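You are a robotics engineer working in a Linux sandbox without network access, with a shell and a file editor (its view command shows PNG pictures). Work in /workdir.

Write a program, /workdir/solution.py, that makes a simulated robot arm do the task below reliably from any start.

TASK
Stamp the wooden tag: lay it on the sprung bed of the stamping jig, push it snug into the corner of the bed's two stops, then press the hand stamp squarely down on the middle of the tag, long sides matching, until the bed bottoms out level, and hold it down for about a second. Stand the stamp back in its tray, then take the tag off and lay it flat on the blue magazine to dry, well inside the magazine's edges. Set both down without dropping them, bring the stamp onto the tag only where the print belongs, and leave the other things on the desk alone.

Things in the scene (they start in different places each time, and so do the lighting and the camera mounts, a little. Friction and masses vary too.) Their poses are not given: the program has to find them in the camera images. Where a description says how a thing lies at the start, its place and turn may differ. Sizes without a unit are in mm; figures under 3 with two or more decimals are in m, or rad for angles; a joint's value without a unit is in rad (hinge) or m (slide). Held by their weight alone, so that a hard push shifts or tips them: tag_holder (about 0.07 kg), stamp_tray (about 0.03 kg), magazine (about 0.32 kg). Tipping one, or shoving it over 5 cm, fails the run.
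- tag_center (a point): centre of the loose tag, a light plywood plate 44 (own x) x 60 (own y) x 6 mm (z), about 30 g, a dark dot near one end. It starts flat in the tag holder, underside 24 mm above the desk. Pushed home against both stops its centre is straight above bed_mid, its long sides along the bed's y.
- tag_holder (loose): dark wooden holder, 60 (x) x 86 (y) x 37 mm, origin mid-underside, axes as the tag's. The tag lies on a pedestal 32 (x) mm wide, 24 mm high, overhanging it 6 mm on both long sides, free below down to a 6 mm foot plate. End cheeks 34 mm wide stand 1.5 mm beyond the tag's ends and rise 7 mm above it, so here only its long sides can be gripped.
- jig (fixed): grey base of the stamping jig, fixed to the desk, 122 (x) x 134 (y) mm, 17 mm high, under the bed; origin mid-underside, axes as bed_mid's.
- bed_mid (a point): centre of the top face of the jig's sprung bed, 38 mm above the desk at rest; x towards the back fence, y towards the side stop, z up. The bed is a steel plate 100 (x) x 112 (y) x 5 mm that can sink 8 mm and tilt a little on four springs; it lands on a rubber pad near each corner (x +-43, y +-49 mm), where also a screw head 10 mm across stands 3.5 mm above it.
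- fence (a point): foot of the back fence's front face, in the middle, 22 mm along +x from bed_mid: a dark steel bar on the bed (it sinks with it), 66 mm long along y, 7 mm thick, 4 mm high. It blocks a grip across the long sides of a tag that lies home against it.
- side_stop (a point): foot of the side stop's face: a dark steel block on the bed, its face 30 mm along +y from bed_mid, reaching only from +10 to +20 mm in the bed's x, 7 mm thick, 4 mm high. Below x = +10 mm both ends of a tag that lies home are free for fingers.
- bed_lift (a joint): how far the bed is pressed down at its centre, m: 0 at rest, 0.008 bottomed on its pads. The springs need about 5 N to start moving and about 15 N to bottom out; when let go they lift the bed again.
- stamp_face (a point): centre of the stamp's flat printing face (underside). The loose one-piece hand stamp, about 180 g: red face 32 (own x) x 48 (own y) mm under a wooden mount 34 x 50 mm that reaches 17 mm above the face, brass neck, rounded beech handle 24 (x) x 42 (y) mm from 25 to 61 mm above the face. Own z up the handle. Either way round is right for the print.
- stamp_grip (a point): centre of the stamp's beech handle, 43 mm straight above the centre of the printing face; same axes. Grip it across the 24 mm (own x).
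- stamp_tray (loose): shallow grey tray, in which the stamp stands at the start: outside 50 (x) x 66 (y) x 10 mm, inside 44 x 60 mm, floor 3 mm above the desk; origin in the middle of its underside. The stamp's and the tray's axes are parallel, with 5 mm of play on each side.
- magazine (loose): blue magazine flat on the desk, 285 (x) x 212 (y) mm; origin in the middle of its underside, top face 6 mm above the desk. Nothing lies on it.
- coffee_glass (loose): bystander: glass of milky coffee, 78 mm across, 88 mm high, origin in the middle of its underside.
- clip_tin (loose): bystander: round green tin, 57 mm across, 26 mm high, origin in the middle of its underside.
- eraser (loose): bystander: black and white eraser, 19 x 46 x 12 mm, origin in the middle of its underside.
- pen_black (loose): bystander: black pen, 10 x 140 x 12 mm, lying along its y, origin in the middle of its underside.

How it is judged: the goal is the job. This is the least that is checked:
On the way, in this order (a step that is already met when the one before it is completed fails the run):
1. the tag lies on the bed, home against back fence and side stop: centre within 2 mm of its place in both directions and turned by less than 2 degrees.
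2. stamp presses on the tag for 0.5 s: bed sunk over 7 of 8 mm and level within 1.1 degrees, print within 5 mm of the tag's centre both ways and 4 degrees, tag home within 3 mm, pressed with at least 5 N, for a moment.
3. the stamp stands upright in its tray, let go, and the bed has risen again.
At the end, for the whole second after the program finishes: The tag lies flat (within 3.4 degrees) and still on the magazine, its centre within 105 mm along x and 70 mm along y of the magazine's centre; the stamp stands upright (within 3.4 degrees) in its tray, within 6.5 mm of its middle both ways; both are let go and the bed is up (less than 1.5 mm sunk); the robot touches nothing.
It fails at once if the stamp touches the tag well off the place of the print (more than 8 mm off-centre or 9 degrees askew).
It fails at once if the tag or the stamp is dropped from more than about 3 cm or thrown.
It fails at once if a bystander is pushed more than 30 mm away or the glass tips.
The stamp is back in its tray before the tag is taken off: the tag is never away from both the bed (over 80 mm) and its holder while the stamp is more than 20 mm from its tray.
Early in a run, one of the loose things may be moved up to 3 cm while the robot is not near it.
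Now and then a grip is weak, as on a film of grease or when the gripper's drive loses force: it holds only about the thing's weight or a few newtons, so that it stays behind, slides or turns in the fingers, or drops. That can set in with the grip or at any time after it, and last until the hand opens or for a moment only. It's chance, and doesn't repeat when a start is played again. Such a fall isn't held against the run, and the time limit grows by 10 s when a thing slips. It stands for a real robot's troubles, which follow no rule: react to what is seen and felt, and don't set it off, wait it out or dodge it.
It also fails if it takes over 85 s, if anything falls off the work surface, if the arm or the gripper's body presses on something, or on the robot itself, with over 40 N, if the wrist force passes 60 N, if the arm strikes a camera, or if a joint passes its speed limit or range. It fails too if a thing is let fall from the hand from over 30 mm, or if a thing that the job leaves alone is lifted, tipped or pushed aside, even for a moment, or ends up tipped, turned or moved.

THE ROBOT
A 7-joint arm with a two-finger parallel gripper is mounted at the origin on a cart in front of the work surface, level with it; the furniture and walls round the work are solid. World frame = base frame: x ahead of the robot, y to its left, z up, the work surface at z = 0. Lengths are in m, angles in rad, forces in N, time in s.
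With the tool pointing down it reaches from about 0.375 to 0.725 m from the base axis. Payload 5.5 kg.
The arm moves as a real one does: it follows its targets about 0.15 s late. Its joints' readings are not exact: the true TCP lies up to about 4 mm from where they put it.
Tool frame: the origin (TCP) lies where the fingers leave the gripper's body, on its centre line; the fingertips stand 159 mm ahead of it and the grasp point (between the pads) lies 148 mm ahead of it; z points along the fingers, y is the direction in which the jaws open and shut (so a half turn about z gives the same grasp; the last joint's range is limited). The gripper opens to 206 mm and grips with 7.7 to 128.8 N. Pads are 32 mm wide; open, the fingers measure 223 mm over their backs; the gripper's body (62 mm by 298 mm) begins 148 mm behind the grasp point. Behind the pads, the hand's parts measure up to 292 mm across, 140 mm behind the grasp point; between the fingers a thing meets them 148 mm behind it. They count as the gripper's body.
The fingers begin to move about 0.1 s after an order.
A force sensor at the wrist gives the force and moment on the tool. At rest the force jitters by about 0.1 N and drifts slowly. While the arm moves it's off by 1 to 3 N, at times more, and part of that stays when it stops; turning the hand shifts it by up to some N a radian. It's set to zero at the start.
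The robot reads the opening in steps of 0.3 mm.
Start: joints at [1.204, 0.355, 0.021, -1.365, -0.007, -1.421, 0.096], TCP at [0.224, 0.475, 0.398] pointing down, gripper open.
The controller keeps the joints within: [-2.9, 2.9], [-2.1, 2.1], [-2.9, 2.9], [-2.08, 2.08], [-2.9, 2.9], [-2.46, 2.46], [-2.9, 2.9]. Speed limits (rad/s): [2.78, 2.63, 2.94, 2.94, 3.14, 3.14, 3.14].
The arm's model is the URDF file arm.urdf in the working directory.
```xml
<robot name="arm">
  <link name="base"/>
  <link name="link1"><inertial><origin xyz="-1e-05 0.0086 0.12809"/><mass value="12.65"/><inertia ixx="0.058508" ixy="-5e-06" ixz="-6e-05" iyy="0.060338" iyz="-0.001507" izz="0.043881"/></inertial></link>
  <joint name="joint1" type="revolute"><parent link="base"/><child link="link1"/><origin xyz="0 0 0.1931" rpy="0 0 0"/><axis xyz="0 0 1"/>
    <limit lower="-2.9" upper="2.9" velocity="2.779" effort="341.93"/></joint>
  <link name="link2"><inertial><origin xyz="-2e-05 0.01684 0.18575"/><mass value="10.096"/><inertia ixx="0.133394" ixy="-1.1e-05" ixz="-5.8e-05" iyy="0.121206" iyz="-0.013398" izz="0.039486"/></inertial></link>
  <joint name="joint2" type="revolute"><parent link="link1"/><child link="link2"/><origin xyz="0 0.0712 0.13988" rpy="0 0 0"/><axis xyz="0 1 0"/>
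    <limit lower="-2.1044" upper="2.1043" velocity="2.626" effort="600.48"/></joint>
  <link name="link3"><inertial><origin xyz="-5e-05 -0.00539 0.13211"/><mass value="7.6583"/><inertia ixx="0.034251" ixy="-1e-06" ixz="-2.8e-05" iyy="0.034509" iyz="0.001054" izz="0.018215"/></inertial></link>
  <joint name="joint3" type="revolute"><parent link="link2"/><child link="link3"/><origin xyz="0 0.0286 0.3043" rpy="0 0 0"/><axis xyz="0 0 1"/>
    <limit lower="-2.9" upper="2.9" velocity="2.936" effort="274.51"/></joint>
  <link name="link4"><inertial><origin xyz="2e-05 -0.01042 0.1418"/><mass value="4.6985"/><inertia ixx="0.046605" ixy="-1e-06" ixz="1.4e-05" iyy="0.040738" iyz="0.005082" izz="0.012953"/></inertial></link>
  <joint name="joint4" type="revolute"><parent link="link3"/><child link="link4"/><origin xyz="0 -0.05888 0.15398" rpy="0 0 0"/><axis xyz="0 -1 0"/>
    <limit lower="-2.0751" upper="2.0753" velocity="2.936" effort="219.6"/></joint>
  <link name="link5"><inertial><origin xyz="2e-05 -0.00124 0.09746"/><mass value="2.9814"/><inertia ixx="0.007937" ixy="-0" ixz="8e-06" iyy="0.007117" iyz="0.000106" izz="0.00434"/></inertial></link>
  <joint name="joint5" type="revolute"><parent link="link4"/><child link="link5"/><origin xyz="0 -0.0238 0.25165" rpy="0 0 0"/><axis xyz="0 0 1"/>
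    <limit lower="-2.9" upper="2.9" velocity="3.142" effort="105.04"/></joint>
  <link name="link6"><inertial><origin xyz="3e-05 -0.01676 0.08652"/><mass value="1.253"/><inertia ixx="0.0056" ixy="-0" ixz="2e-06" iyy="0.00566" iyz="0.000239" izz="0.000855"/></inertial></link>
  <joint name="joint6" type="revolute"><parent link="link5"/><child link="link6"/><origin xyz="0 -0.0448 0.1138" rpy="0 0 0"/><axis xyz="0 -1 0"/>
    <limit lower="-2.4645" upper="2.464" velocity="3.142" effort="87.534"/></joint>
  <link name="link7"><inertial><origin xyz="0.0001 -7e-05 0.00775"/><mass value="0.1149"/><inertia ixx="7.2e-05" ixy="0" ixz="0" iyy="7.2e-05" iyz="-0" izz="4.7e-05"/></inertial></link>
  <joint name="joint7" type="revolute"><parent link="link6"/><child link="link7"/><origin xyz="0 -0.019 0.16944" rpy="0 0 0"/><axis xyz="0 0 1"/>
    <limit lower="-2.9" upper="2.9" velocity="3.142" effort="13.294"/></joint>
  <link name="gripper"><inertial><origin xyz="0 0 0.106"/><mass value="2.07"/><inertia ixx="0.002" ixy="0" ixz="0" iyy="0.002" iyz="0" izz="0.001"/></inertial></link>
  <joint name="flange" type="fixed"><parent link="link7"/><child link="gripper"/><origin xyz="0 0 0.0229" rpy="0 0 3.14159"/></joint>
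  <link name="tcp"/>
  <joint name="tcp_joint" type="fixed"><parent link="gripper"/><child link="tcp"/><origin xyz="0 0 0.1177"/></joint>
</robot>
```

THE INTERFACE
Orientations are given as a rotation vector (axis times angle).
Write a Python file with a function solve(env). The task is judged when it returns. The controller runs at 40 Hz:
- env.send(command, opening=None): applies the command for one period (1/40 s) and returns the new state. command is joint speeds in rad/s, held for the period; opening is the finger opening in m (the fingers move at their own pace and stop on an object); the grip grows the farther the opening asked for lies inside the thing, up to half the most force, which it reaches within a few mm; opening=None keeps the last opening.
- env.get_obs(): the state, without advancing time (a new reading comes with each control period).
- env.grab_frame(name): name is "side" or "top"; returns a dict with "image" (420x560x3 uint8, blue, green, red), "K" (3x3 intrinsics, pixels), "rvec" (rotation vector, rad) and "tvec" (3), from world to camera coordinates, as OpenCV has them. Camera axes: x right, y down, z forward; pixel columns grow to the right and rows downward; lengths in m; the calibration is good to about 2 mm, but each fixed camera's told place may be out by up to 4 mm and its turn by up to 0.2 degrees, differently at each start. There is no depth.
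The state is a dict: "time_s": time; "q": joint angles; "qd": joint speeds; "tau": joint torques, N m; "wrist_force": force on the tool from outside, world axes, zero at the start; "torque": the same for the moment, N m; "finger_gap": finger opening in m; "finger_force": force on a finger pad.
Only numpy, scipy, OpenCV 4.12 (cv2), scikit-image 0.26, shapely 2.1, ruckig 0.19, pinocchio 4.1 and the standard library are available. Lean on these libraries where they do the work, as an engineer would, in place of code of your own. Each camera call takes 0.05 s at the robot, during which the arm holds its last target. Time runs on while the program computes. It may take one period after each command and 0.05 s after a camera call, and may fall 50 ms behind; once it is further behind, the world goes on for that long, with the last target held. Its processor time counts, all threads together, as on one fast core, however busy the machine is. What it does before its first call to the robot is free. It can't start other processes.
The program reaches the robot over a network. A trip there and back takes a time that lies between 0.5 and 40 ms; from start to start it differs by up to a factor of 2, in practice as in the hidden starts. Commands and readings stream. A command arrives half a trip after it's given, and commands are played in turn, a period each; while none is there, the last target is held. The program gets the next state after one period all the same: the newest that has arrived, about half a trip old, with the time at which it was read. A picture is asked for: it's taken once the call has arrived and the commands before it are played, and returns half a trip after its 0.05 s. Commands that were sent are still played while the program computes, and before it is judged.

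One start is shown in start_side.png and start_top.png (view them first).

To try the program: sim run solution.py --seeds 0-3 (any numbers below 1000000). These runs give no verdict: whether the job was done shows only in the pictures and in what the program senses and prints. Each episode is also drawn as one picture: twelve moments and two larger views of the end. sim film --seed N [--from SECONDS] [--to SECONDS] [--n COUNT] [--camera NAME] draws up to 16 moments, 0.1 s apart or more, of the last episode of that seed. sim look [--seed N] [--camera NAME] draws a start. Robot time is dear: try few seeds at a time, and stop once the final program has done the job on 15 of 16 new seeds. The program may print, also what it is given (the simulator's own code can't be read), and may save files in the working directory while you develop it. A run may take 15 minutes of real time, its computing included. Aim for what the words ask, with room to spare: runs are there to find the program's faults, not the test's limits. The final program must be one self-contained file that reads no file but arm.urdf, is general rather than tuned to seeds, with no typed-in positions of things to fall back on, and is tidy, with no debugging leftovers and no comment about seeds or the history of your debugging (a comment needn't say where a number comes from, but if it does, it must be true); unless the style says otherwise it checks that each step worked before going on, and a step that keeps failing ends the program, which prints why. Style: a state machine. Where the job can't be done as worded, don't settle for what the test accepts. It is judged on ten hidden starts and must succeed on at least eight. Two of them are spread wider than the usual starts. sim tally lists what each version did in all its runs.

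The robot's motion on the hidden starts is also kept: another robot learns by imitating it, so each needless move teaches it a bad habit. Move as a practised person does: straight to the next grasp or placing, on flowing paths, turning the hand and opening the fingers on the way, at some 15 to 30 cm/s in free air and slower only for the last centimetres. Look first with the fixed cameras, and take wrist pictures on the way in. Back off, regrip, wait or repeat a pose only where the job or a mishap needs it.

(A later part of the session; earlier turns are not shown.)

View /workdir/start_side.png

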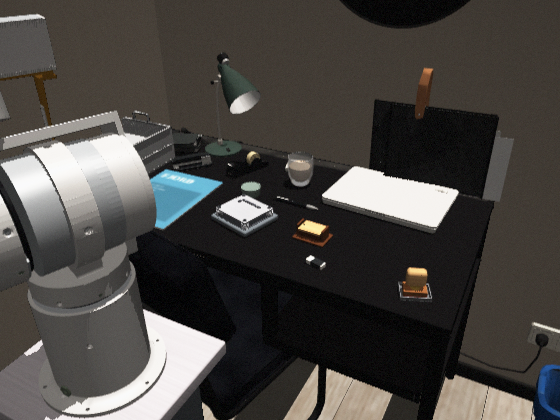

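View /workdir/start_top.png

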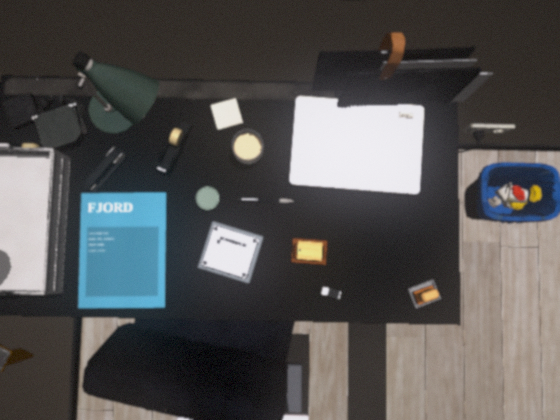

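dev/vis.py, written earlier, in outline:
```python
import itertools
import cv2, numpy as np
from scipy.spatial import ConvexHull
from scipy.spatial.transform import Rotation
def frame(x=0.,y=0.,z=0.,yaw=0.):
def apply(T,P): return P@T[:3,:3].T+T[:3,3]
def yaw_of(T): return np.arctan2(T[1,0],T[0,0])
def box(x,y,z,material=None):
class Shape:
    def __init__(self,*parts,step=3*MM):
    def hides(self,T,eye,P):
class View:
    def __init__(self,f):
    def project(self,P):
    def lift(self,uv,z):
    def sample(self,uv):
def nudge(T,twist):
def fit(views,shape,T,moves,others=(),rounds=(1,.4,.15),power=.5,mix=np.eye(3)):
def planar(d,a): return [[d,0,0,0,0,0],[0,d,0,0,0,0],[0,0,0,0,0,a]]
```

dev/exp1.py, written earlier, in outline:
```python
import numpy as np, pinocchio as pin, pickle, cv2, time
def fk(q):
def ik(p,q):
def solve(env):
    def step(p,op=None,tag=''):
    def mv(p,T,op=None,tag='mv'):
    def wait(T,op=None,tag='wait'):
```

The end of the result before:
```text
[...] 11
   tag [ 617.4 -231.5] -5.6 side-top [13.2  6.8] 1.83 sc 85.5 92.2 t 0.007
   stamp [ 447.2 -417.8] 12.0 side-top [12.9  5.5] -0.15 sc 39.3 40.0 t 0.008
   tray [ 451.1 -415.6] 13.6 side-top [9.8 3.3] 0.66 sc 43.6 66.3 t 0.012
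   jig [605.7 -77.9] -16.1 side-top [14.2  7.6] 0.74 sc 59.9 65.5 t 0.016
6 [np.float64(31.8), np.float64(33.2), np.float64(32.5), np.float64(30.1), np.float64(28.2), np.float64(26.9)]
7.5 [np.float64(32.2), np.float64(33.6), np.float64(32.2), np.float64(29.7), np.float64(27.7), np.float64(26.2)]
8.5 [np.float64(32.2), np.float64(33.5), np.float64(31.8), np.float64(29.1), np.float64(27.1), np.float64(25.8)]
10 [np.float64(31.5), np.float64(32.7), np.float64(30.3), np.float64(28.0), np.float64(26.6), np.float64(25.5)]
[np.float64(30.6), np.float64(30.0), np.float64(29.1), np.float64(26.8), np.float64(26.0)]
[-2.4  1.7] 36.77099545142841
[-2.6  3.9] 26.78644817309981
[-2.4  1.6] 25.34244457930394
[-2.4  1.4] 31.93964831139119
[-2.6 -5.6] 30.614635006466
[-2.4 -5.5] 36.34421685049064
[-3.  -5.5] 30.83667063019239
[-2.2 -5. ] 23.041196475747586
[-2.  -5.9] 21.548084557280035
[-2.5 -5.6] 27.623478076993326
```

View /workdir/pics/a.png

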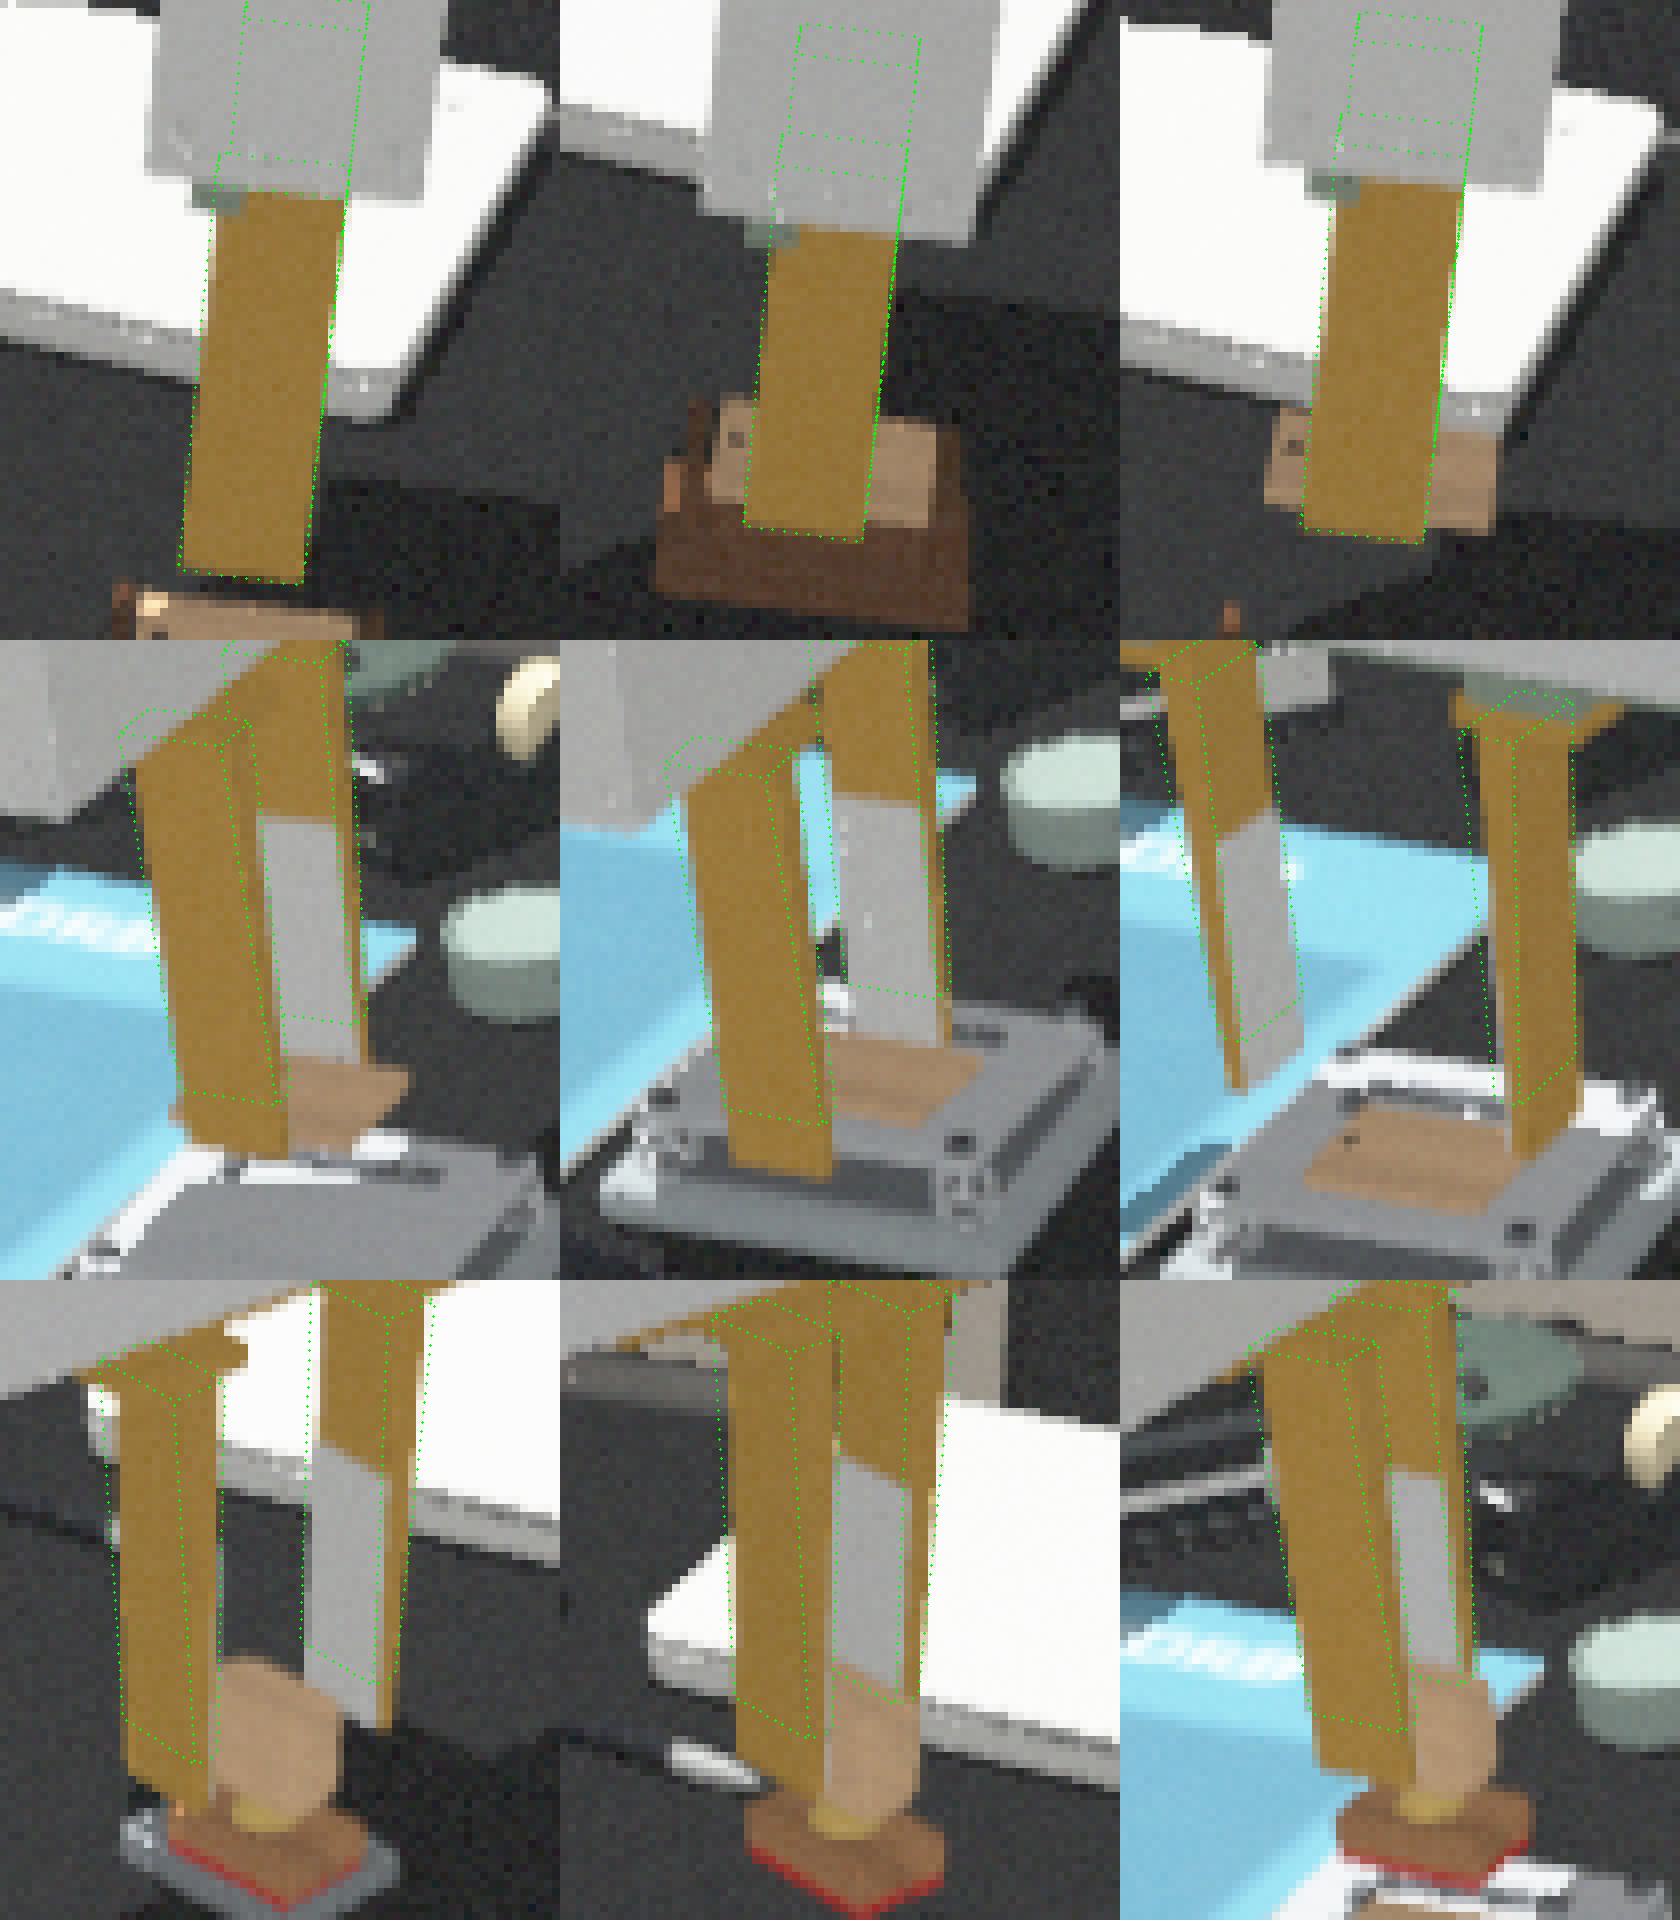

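```bash
cd /workdir; cat > dev/vis.py <<'E'
import itertools
import cv2, numpy as np
MM=1e-3
def frame(x=0.,y=0.,z=0.,yaw=0.):
    T=np.eye(4); c,s=np.cos(yaw),np.sin(yaw); T[:2,:2]=[[c,-s],[s,c]]; T[:3,3]=x,y,z; return T
def apply(T,P): return P@T[:3,:3].T+T[:3,3]
def yaw_of(T): return np.arctan2(T[1,0],T[0,0])
def box(x,y,z,material):
    span=[s if isinstance(s,tuple) else (-s/2,s/2) for s in (x,y,z)]
    return np.array(list(itertools.product(*span)),float)*MM,material
LIGHT=(-1,.25,1); DARK=(-.9,-.35,1); RED=(-.4,-1,1.2); OCHRE=(-1.5,.7,.5); GREY=(.3,.2,.1); BRIGHT=(.5,.4,.3); BLACK=(0,0,0); BLUE=(1,.3,-1)
FACES=((0,1,2),(4,5,6),(0,1,4),(2,3,6),(0,2,4),(1,3,5))
class Shape:
    def __init__(self,*parts,step=3*MM,below=1):
        V=np.array([v for v,_ in parts]); self.tint=np.array([m for _,m in parts],float)
        a,b,c=(V[:,[f[i] for f in FACES]] for i in range(3))
        n=np.cross(b-a,c-a); n*=np.sign(((a-V.mean(1)[:,None])*n).sum(2,keepdims=True))/np.linalg.norm(n,axis=2,keepdims=True)
        self.planes=np.dstack([n,-(a*n).sum(2)])
        pts,dirs=[],[]
        for v,i,bit in itertools.product(V,range(8),(1,2,4)):
            d=v[i|bit]-v[i]; n=int(np.linalg.norm(d)/step)
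            if n>1: pts.append(v[i]+np.outer((np.arange(n)+.5)/n,d)); dirs.append(np.tile(d/np.linalg.norm(d),(n,1)))
        pts,dirs=np.vstack(pts),np.vstack(dirs); k=pts[:,2]<below
        self.pts,self.dirs=pts[k],dirs[k]
class View:
    def __init__(self,f):
        self.image=cv2.GaussianBlur(f['image'].astype(np.float32),(0,0),.6); self.raw=f['image']
        self.R=cv2.Rodrigues(f['rvec'])[0]; self.eye=-self.R.T@f['tvec']; self.M=f['K']@self.R
    def project(self,P):
        p=(P-self.eye)@self.M.T; return p[...,:2]/p[...,2:]
    def rays(self,uv): return np.c_[uv,np.ones(len(uv))]@np.linalg.inv(self.M).T
    def lift(self,uv,z):
        r=self.rays(uv); return self.eye+r*((z-self.eye[2])/r[:,2:])
    def sample(self,uv):
        uv=uv.astype(np.float32); return cv2.remap(self.image,uv[...,0],uv[...,1],cv2.INTER_CUBIC,borderMode=cv2.BORDER_REPLICATE)
    def cast(self,scene,uv):
        planes=np.vstack([s.planes@np.linalg.inv(T) for s,T in scene]); tint=np.vstack([s.tint for s,_ in scene])
        rate=planes[...,:3]@self.rays(uv).T+1e-12
        t=-(planes@np.r_[self.eye,1])[...,None]/rate
        enter=np.where(rate<0,t,0); near=enter.max(1)
        depth=np.where(near<np.where(rate>0,t,9).min(1),near,9)
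        part=depth.argmin(0); i=np.arange(len(uv)); depth=depth[part,i]
        up=planes[part,enter[part,:,i].argmax(1),2]
        return depth,(tint[part]+SH*up[:,None])*(depth<9)[:,None]
SH=.15
def nudge(T,twist):
    D=np.eye(4); D[:3,:3]=cv2.Rodrigues(twist[3:])[0]; D[:3,3]=twist[:3]; return T@D
SUB=3
def outline(v,shape,T,others):
    P=apply(T,shape.pts); uv=v.project(P); tan=v.project(apply(T,shape.pts+shape.dirs*MM))-uv
    L=np.linalg.norm(tan,axis=1)+1e-9; nor=tan[:,::-1]*[1,-1]/L[:,None]
    depth,tint=v.cast([(shape,T),*others],np.vstack([uv-.1*nor,uv+.1*nor]))
    own=(P-v.eye)@v.R[2]; n=len(P)
    contrast=tint[n:]-tint[:n]
    seen=(np.minimum(depth[:n],depth[n:])>own-1.5*MM)&(np.abs(contrast).sum(1)>.2)
    return shape.pts[seen],uv[seen],nor[seen],contrast[seen],L[seen]/L.max()
def fit(views,shape,T,moves,others=(),rounds=(1,.3,.1)):
    moves=np.array(moves,float)
    n=len(moves); k={1:15,2:15,3:9,4:5}.get(n,3)
    grid=np.array(list(itertools.product(np.linspace(-1,1,k),repeat=n)),np.float32)
    for reach in rounds:
        prof,J,W=[],[],[]
        off=np.arange(-16*SUB-1,16*SUB+2)/SUB if reach>.5 else np.arange(-6*SUB-1,6*SUB+2)/SUB
        for v in views:
            p,uv,nor,con,w=outline(v,shape,T,others)
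            if len(p)<12: continue
            J.append(np.stack([((v.project(apply(nudge(T,m*.01),p))-uv)*nor).sum(1)*100*reach for m in moves]))
            c=v.sample(uv[:,None]+off[:,None]*nor[:,None]); size=np.linalg.norm(con,axis=1)
            g=np.einsum('ijk,ik->ij',c[:,2:]-c[:,:-2],con/size[:,None])*SUB/2
            prof.append(g/np.sqrt(np.abs(g)+15)); W.append(w*np.minimum(size,1))
        if not prof: return T,0.
        J=np.hstack(J).astype(np.float32)*SUB; prof=np.vstack(prof).astype(np.float32); W=np.hstack(W).astype(np.float32)
        idx=np.tile(np.arange(len(prof),dtype=np.float32),(len(grid),1))
        best=np.zeros(n,np.float32); scale=1
        for _ in range(2 if k>5 else 4):
            cand=np.clip(best+grid*np.float32(scale),-1,1)
            val=cv2.remap(prof,cand@J+np.float32(prof.shape[1]//2),idx,cv2.INTER_LINEAR)
            i=(val@W).argmax(); best=cand[i]; scale*=1.2/(k-1)
        T=nudge(T,best@moves*reach)
    return T,float((val[i]>1.2)@W/W.sum())
def planar(d,a): return [[d,0,0,0,0,0],[0,d,0,0,0,0],[0,0,0,0,0,a]]
TAG=Shape(box(44,60,(0,6),LIGHT),step=2*MM)
HOLDER=Shape(box(60,86,(0,6),DARK),box(32,63,(6,24),DARK),box(34,(31.5,37),(6,37),DARK),box(34,(-37,-31.5),(6,37),DARK))
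STAMP=Shape(box(32,48,(0,4),RED),box(34,50,(4,17),DARK),box(22,40,(27,59.5),LIGHT),step=2*MM)
TRAY=Shape(box(50,66,(0,3),GREY),box((22,25),66,(3,10),GREY),box((-25,-22),66,(3,10),GREY),box(44,(30,33),(3,10),GREY),box(44,(-33,-30),(3,10),GREY))
JIG=Shape(box(122,134,(0,17),GREY),box(100,112,(33,38),BRIGHT),box((22,29),66,(38,42),BLACK),box((10,20),(30,37),(38,42),BLACK),step=4*MM)
def fingers(g,t0=8.5,t1=13,pad=73,w=32,pt=1):
    parts=[box(298,62,(159,260),GREY)]
    for s in(-1,1):
        v,_=box((0,1),w,(0,159),OCHRE); v[:,0]=s*(g/2+np.where(v[:,0]>0,np.where(v[:,2]>0,t1,t0),pt)*MM); parts.append((v,OCHRE))
        parts.append(box((s*g/2/MM,s*(g/2/MM+pt)),w,(0,pad),GREY))
    return Shape(*parts,below=.1)
def draw(v,items,c,size=(70,70),k=6,others=()):
    u=v.project(c).round().astype(int); x0,y0=max(0,u[0]-size[0]//2),max(0,u[1]-size[1]//2)
    src=np.pad(v.raw,((0,200),(0,200),(0,0)))
    im=cv2.resize(np.uint8(255*(src[y0:y0+size[1],x0:x0+size[0]]/255)**.7),None,fx=k,fy=k,interpolation=cv2.INTER_NEAREST)
    for i,(s,T) in enumerate(items):
        for p in outline(v,s,T,items[:i]+items[i+1:]+list(others))[1]: cv2.circle(im,tuple(((p-[x0,y0]+.5)*k).astype(int).tolist()),1,[(0,255,0),(255,0,255),(255,255,0)][i%3],-1)
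    return im
E
cat > dev/t1.py <<'E'
import sys,pickle,time; sys.path.insert(0,'dev'); from vis import *
np.set_printoptions(precision=1,suppress=True,linewidth=200)
def blobs(v,mask,z,lo,hi):
    out=[]
    for c in cv2.findContours(mask.astype('u1'),cv2.RETR_EXTERNAL,cv2.CHAIN_APPROX_NONE)[0]:
        if len(c)<20: continue
        (x,y),(w,h),a=cv2.minAreaRect(v.lift(c[:,0],z)[:,:2].astype('f4'))
        a=np.radians(a)
        if w>h: w,h,a=h,w,a+np.pi/2
        a=(a+np.pi/2)%np.pi-np.pi/2
        if x>.38 and np.hypot(x,y)<.78 and abs(y)<.55 and lo<w*h*1e6<hi and h<2.2*w: out.append((w*h,x,y,a,w,h))
    return sorted(out)
rows=[]
for s in range(12):
    d=pickle.load(open(f'dev/seed{s}.pkl','rb'))
    vt,vs=View(d['top'][0]),View(d['side'][0])
    b,g,r=cv2.split(vt.image)
    w=blobs(vt,(r-b>30)&(r-b>.36*r),.02,1000,9000)
    j=blobs(vt,(np.minimum(b,r)>70)&(np.abs(r-b)<.25*b),.017,11000,22000)
    print(s)
    ims=[]
    for name,sh,bl,z in(('tag',TAG,w[-1],.024),('stamp',STAMP,w[0],.003),('tray',TRAY,w[0],0),('jig',JIG,j[0],0)):
        T0=frame(bl[1],bl[2],z,bl[3]); t=time.process_time()
        O=lambda T:{'tag':[(HOLDER,T@frame(z=-.024))],'stamp':[(TRAY,T@frame(z=-.003))],'tray':[(STAMP,T@frame(z=.003))],'jig':[]}[name]
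        T,sc=fit([vt],sh,T0,planar(.008,.12),O(T0)); t=time.process_time()-t
        T2,sc2=fit([vs],sh,T,planar(.018,.05),[],rounds=(1,))
        T2,sc2=fit([vs],sh,T2,planar(.005,.05),O(T2))
        print('  ',name,T[:2,3]*1e3,'%.1f'%np.degrees(yaw_of(T)),'side-top',(T2-T)[:2,3]*1e3,'%.2f'%np.degrees(yaw_of(T2)-yaw_of(T)),'sc %.2f %.2f t %.3f'%(sc,sc2,t))
        if name!='tray': ims+=[draw(vt,[(sh,T)],T[:3,3]+[0,0,.02],k=4),draw(vs,[(sh,T2)],T[:3,3]+[0,0,.02],k=4)]
    rows.append(np.hstack(ims))
cv2.imwrite('pics/b.png',np.vstack(rows[:6]))
E
python dev/t1.py
cat > dev/t2.py <<'E'
import sys,pickle,time; sys.path.insert(0,'dev'); from vis import *; from exp1 import fk
np.set_printoptions(precision=1,suppress=True,linewidth=200)
fr=[];F=open('dev/exp1.pkl','rb')
try:
    while 1:
        k,v=pickle.load(F)
        if k=='f': fr.append(v)
except EOFError: pass
V=[]
for o,t,s in fr:
    v=View(s); V.append((v,frame(*fk(o['q'])),o['finger_gap']))
def run(**k):
    out=[]
    for v,T,g in V:
        R=T[:3,:3].T@v.R.T
        T2,sc=fit([v],fingers(g,**k),T,[np.r_[R[:,0]*.012,0,0,0],np.r_[R[:,1]*.012,0,0,0]]); out.append((T2,sc))
    return out
for k,vals in dict(t0=(6,7,8,9,10),t1=(9,11,13,15,17),pad=(68,70,72,74,76,78,80),w=(30,31,32,33,34),pt=(.5,1,2,3,4)).items():
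    print(k,[(x,round(float(np.mean([s for _,s in run(**{k:x})])),3)) for x in vals])
ims=[]
for i,((v,T,g),(T2,sc)) in enumerate(zip(V,run())):
    print(v.project(T2[:3,3])-v.project(T[:3,3]),sc); it=[(fingers(g),T2)]
    if i in(2,3,4,8,9):
        sh,z=(TAG,0) if i<5 else (STAMP,-.033); t=time.process_time()
        c=frame(z=-z); 
        T3,sc=fit([v],sh,T2@frame(z=z),[[0,.01,0,0,0,0],[0,0,.01,0,0,0],[0,0,0,.2,0,0]],it); it.append((sh,T3))
        D=np.linalg.inv(T2)@T3; print('    held',D[:3,3]*1e3,np.degrees(cv2.Rodrigues(D[:3,:3])[0].ravel()),sc,time.process_time()-t)
    ims.append(draw(v,it,T[:3,3]+[0,0,.025],(70,80),8))
ims=ims[:1]+ims[2:]
cv2.imwrite('pics/a.png',np.vstack([np.hstack(ims[i:i+3]) for i in(0,3,6)]))
E
python dev/t2.py
```

View /workdir/pics/a.png

```text
0
   tag [ 515.6 -417.2] 10.6 side-top [-10.5   0.7] 1.18 sc 0.99 1.00 t 0.028
   stamp [ 502.  -248.7] -22.7 side-top [-10.3  -1.3] -2.13 sc 0.84 0.77 t 0.031
   tray [ 501.5 -246.3] -22.5 side-top [-10.9  -1. ] -0.45 sc 0.82 0.98 t 0.005
   jig [456.5  60.3] 7.3 side-top [-10.8  -2.7] 0.16 sc 0.96 0.87 t 0.015
1
   tag [ 499.1 -215.9] -44.2 side-top [ 3.2 -8.6] -0.82 sc 1.00 1.00 t 0.005
   stamp [ 425.2 -363.4] -0.4 side-top [ 0.6 -8.3] 2.35 sc 0.87 0.82 t 0.009
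   tray [ 423.6 -360.8] -1.4 side-top [ 0.2 -9.7] 0.41 sc 0.86 0.98 t 0.005
   jig [493.1 -48.3] 8.7 side-top [ 1.4 -8.9] 1.40 sc 0.97 0.86 t 0.012
2
   tag [ 501.4 -456.7] -2.4 side-top [1.5 4.4] -0.21 sc 1.00 1.00 t 0.005
   stamp [ 499.8 -290.6] -20.1 side-top [1.1 4.7] -0.89 sc 0.91 0.89 t 0.008
   tray [ 500.9 -291.8] -22.6 side-top [-0.1  4.9] 1.08 sc 0.80 0.94 t 0.004
   jig [507.4 -84.7] -9.8 side-top [2.3 5.1] -0.11 sc 0.96 0.90 t 0.013
3
   tag [ 487.3 -474. ] -18.9 side-top [0.9 2.9] 0.00 sc 0.99 1.00 t 0.005
   stamp [ 597.8 -236.9] 12.3 side-top [-0.7  1.8] 0.11 sc 0.82 0.84 t 0.008
   tray [ 598.6 -236.4] 12.3 side-top [-0.5  2.2] 0.25 sc 0.78 0.95 t 0.005
   jig [493.2 -57. ] 6.3 side-top [-0.2  1.3] 0.48 sc 0.96 0.84 t 0.012
4
   tag [ 423.1 -380.7] -7.6 side-top [ 0.8 -4. ] 0.41 sc 1.00 1.00 t 0.004
   stamp [ 597.4 -302.9] 16.5 side-top [-2.9 -3.8] -1.99 sc 0.89 0.85 t 0.009
   tray [ 597.5 -301.4] 17.6 side-top [-1.6 -3.1] -2.38 sc 0.98 0.98 t 0.004
   jig [532. -28.] 15.6 side-top [-1.2 -5. ] 0.83 sc 0.94 0.86 t 0.011
5
   tag [ 555.5 -436.4] 3.4 side-top [3.8 0.2] 1.83 sc 1.00 1.00 t 0.004
   stamp [ 598.9 -181.7] 17.4 side-top [3.  1.7] -0.23 sc 0.85 0.84 t 0.008
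   tray [ 600.1 -183.4] 17.9 side-top [3.  1.7] -1.31 sc 0.81 0.98 t 0.004
   jig [528.8  94.3] -7.4 side-top [2.9 1.7] 0.42 sc 0.96 0.79 t 0.012
6
   tag [ 591.5 -300.6] 34.2 side-top [4.4 3.8] -0.25 sc 1.00 1.00 t 0.004
   stamp [ 552.2 -427.1] 5.9 side-top [4.7 5. ] 0.20 sc 0.90 0.86 t 0.009
   tray [ 550.5 -427.5] 5.3 side-top [2.8 4.1] -0.94 sc 0.87 0.97 t 0.005
   jig [ 550.7 -145. ] 2.9 side-top [4.9 4.8] 0.92 sc 0.92 0.86 t 0.013
7
   tag [ 614.3 -124.5] -8.5 side-top [-2.6  2.3] 0.41 sc 1.00 1.00 t 0.004
   stamp [ 416.1 -257.6] -0.4 side-top [-3.9  2.2] 0.68 sc 0.84 0.71 t 0.008
   tray [ 418.1 -258.5] 1.7 side-top [-3.5  3.1] 2.13 sc 0.78 0.97 t 0.005
   jig [499.1 -50.9] -9.2 side-top [-3.5  1.9] 0.00 sc 0.95 0.81 t 0.012
8
   tag [ 525.9 -108.5] -5.1 side-top [ 2.  -5.8] 0.64 sc 1.00 1.00 t 0.004
   stamp [ 513.3 -386. ] 18.8 side-top [-0.7 -4.3] -0.05 sc 0.82 0.83 t 0.008
   tray [ 510.7 -383.3] 19.0 side-top [ 1.4 -5. ] 0.29 sc 0.84 0.89 t 0.004
   jig [532.6  57.9] 13.4 side-top [ 0. -6.] 1.53 sc 0.91 0.84 t 0.011
9
   tag [536. -94.] -11.5 side-top [-12.4  -0.2] 0.29 sc 1.00 1.00 t 0.004
   stamp [ 504.5 -384.1] 0.6 side-top [-13.7   1.9] 2.50 sc 0.87 0.85 t 0.010
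   tray [ 501.1 -384.2] 0.9 side-top [-11.1   1.5] 0.89 sc 0.88 0.96 t 0.004
   jig [530.5  80.1] -10.8 side-top [-13.7  -0.6] -0.78 sc 0.96 0.81 t 0.012
10
   tag [ 535.7 -361.4] -33.7 side-top [-1.6  2. ] -0.39 sc 1.00 1.00 t 0.004
   stamp [ 548.9 -217.3] -2.7 side-top [-2.5  3.4] 0.69 sc 0.82 0.84 t 0.007
   tray [ 549.5 -215.8] -6.3 side-top [-1.8  2.3] -0.37 sc 0.79 0.97 t 0.004
   jig [514.7  63.4] 7.2 side-top [-1.8  3. ] 1.19 sc 0.96 0.83 t 0.012
11
   tag [ 617.6 -231.5] -4.9 side-top [13.4  6.1] 0.93 sc 1.00 1.00 t 0.004
   stamp [ 447.8 -417.7] 12.8 side-top [10.8  5.1] -1.00 sc 0.90 0.82 t 0.008
   tray [ 448.9 -416.5] 12.8 side-top [10.8  3.8] 1.38 sc 0.85 0.86 t 0.004
   jig [606.  -77.6] -16.1 side-top [12.4  5.8] 0.39 sc 0.95 0.79 t 0.012
t0 [(6, 0.898), (7, 0.909), (8, 0.912), (9, 0.916), (10, 0.918)]
t1 [(9, 0.912), (11, 0.914), (13, 0.915), (15, 0.916), (17, 0.918)]
pad [(68, 0.915), (70, 0.913), (72, 0.915), (74, 0.916), (76, 0.914), (78, 0.919), (80, 0.932)]
w [(30, 0.907), (31, 0.916), (32, 0.915), (33, 0.905), (34, 0.906)]
pt [(0.5, 0.893), (1, 0.915), (2, 0.933), (3, 0.931), (4, 0.927)]
[-2.3  1.6] 1.0
[-2.4  1.6] 0.9999999403953552
[-2.4  1.3] 1.0
    held [ 0.  -2.9  0.4] [0.9 0.  0. ] 0.9463571906089783 0.003956684999999904
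[-2.4  1.4] 1.0000001192092896
    held [ 0.  -3.2 -0.4] [-1.3 -0.  -0. ] 0.9181554913520813 0.0037896440000000364
[-2.  1.] 0.9246352910995483
    held [ 0.  -3.5 -0.8] [0. 0. 0.] 0.9184714555740356 0.00412985499999996
[-1.9  0.9] 0.8822498321533203
[-1.4  1.8] 0.8263596892356873
[-2.3  1.1] 0.8341889977455139
[-2.3  1.3] 0.8391422033309937
    held [  0.   -9.7 -34.1] [-1.8 -0.  -0. ] 0.7425913214683533 0.012407624000000173
[-1.9  1. ] 0.8458062410354614
    held [  0.   -9.4 -34.7] [-2.2 -0.  -0. ] 0.8513842821121216 0.013466437000000164
```

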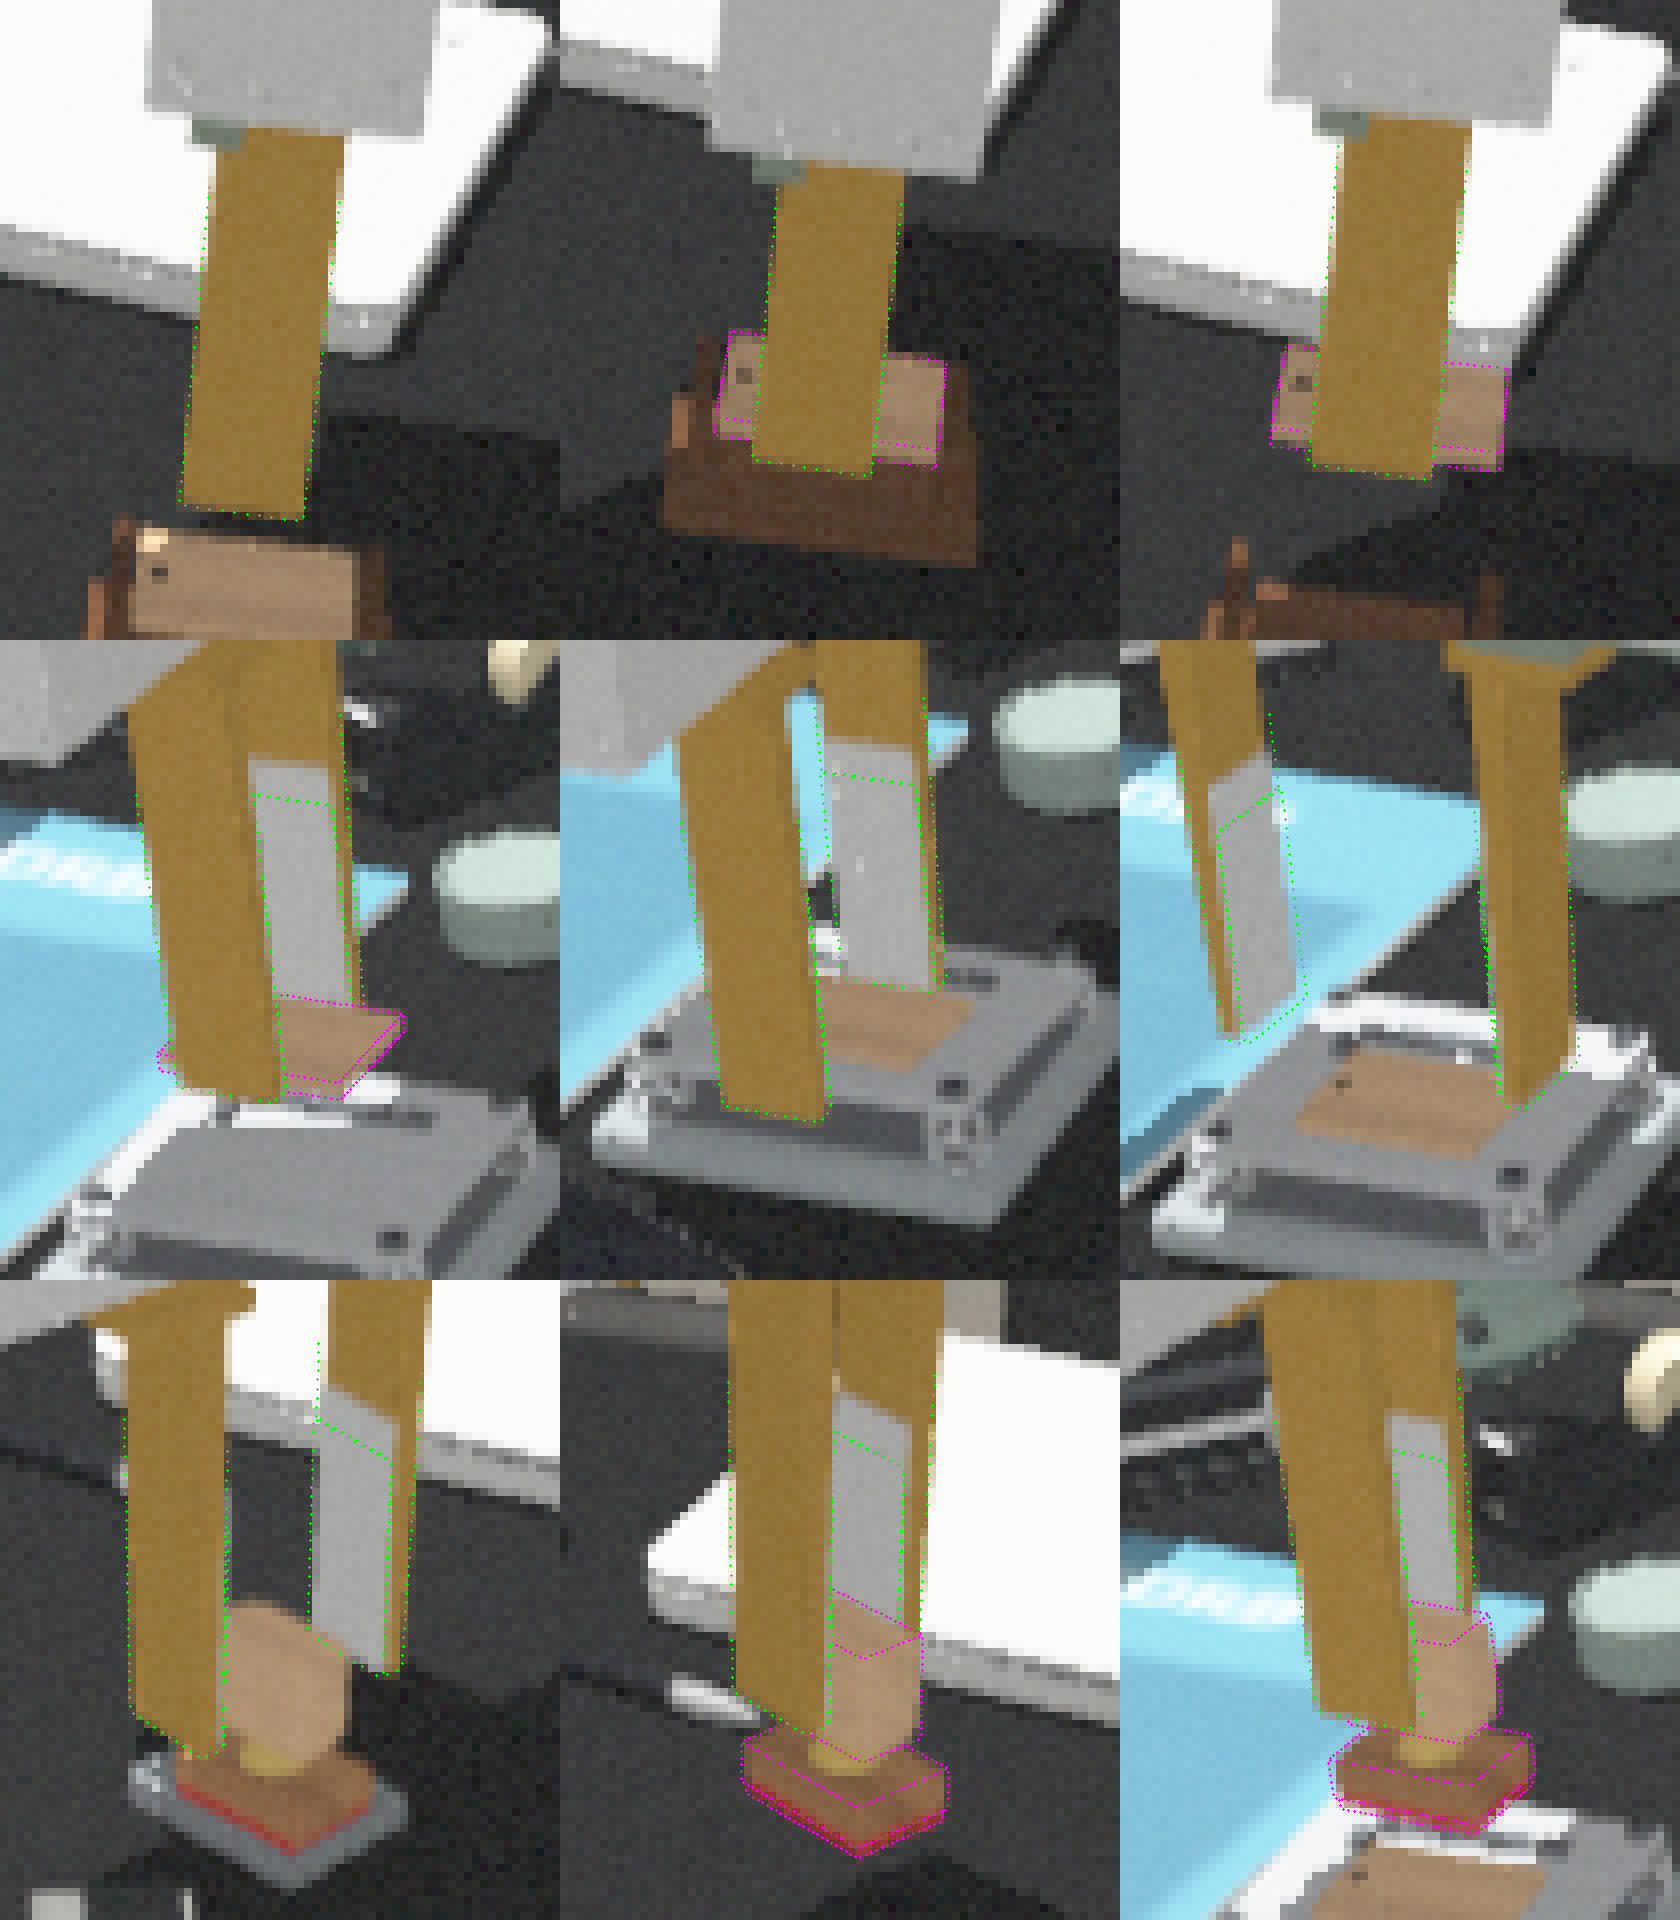

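```bash
cd /workdir; sed -i 's/def fingers(g,t0=8.5,t1=13,pad=73,w=32,pt=1):/def fingers(g,t0=8.5,t1=13,pad=83,w=32,pt=2,pw=32,z0=0):/; s/(s\*g\/2\/MM,s\*(g\/2\/MM+pt)),w,(0,pad)/(s*g\/2\/MM,s*(g\/2\/MM+pt)),pw,(z0,pad)/; s/return T,float((val\[i\]>1.2)@W\/W.sum())/return T,float((val[i] if RAW else val[i]>1.2)@W\/W.sum())/; s/^SUB=3/SUB=3; RAW=0/' dev/vis.py
cat > dev/t3.py <<'E'
exec(open('dev/t2.py').read().split('for k,vals')[0])
import vis; vis.RAW=1
P=dict(t0=8.5,t1=13,pad=83,w=32,pt=2,pw=32)
for it in range(2):
  for k,vals in dict(pad=(80,82,83,84,85,86,88),w=(29,30,31,32,33),pw=(28,29,30,31,32,33),pt=(1,2,3,4,5),t0=(6,7,8,8.5,9,10,11),t1=(9,11,13,15,17,19)).items():
    r=[(round(float(np.mean([s for _,s in run(**{**P,k:x})])),3),x) for x in vals]; P[k]=max(r)[1]
    if it: print(k,r)
print(P)
for (v,T,g),(T2,sc) in zip(V,run(**P)): print(v.project(T2[:3,3])-v.project(T[:3,3]),sc)
for s in range(12):
    d=pickle.load(open(f'dev/seed{s}.pkl','rb')); v=View(d['top'][0]); b,g,r=cv2.split(v.image)
    m=(r>150)&(r-b>.08*r)&(g>.74*r); n,l,st,c=cv2.connectedComponentsWithStats(cv2.erode(m.astype('u1'),np.ones((3,3))))
    print(s,[(v.lift(c[i:i+1],.05)[0,:2].round(2).tolist(),int(st[i,4]),np.median(v.image[l==i],0).astype(int).tolist()) for i in range(1,n) if 40<st[i,4]<700 and 100<c[i,1]<320 and c[i,0]<455])
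E
python dev/t3.py
```

```text
pad [(4.165, 80), (4.199, 82), (4.214, 83), (4.216, 84), (4.216, 85), (4.211, 86), (4.174, 88)]
w [(3.186, 29), (3.433, 30), (3.611, 31), (4.216, 32), (4.003, 33)]
pw [(4.062, 28), (4.065, 29), (4.168, 30), (4.115, 31), (4.216, 32), (3.654, 33)]
pt [(4.054, 1), (4.216, 2), (4.156, 3), (3.923, 4), (3.547, 5)]
t0 [(4.078, 6), (4.177, 7), (4.216, 8), (4.203, 8.5), (4.199, 9), (4.159, 10), (4.068, 11)]
t1 [(4.091, 9), (4.171, 11), (4.216, 13), (4.208, 15), (4.161, 17), (4.078, 19)]
{'t0': 8, 't1': 13, 'pad': 85, 'w': 32, 'pt': 2, 'pw': 32}
[-2.3  1.6] 4.51364278793335
[-2.4  1.6] 3.2530484199523926
[-2.4  1.6] 3.2477333545684814
[-2.4  1.6] 4.518808841705322
[-2.1  1.2] 4.838851451873779
[-1.9  1.1] 4.12543249130249
[-1.5  1.8] 4.419597148895264
[-2.3  1.3] 4.256226539611816
[-2.3  1.4] 4.541999816894531
[-1.9  1.2] 4.44291353225708
0 [([0.82, 0.18], 75, [158, 211, 228]), ([0.75, -0.01], 553, [192, 229, 248]), ([0.52, -0.41], 327, [129, 194, 242]), ([0.5, -0.25], 104, [129, 195, 242])]
1 [([0.88, 0.06], 605, [218, 231, 239]), ([0.82, 0.19], 67, [145, 205, 227]), ([0.8, 0.01], 518, [172, 220, 245]), ([0.5, -0.21], 364, [116, 203, 245]), ([0.42, -0.36], 100, [108, 188, 237])]
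2 [([0.82, 0.18], 69, [159, 214, 231]), ([0.77, -0.01], 425, [184, 225, 246]), ([0.5, -0.45], 376, [133, 219, 250]), ([0.5, -0.29], 106, [124, 205, 245])]
3 [([0.82, 0.18], 62, [152, 198, 219]), ([0.8, -0.03], 541, [189, 224, 245]), ([0.6, -0.24], 144, [127, 192, 235]), ([0.49, -0.47], 364, [131, 199, 240])]
4 [([0.82, 0.18], 69, [172, 223, 232]), ([0.79, -0.04], 528, [211, 238, 239]), ([0.6, -0.3], 103, [130, 205, 237]), ([0.42, -0.38], 436, [142, 220, 238])]
5 [([0.82, -0.03], 489, [203, 238, 238]), ([0.82, 0.18], 65, [165, 219, 232]), ([0.6, -0.18], 141, [143, 217, 234]), ([0.55, -0.43], 397, [133, 213, 238])]
6 [([0.82, 0.18], 66, [172, 217, 228]), ([0.59, -0.3], 376, [149, 220, 238]), ([0.55, -0.43], 124, [133, 200, 234])]
7 [([0.82, 0.18], 66, [158, 209, 226]), ([0.79, 0.04], 539, [196, 230, 240]), ([0.61, -0.12], 408, [129, 210, 241]), ([0.41, -0.26], 116, [113, 186, 233])]
8 [([0.82, 0.18], 71, [156, 218, 231]), ([0.74, 0.03], 527, [195, 239, 237]), ([0.53, -0.11], 426, [142, 227, 238]), ([0.51, -0.39], 119, [127, 208, 235])]
9 [([0.83, 0.18], 60, [158, 212, 227]), ([0.77, 0.03], 468, [207, 238, 240]), ([0.53, -0.09], 338, [119, 191, 239]), ([0.5, -0.39], 81, [123, 197, 239])]
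10 [([0.82, 0.18], 72, [149, 200, 223]), ([0.79, 0.03], 536, [176, 217, 242]), ([0.55, -0.22], 76, [115, 185, 237]), ([0.53, -0.36], 333, [124, 202, 246])]
11 [([0.82, 0.18], 66, [165, 215, 232]), ([0.75, 0.0], 512, [176, 206, 232]), ([0.61, -0.23], 365, [141, 220, 251]), ([0.45, -0.42], 117, [133, 208, 248])]
```

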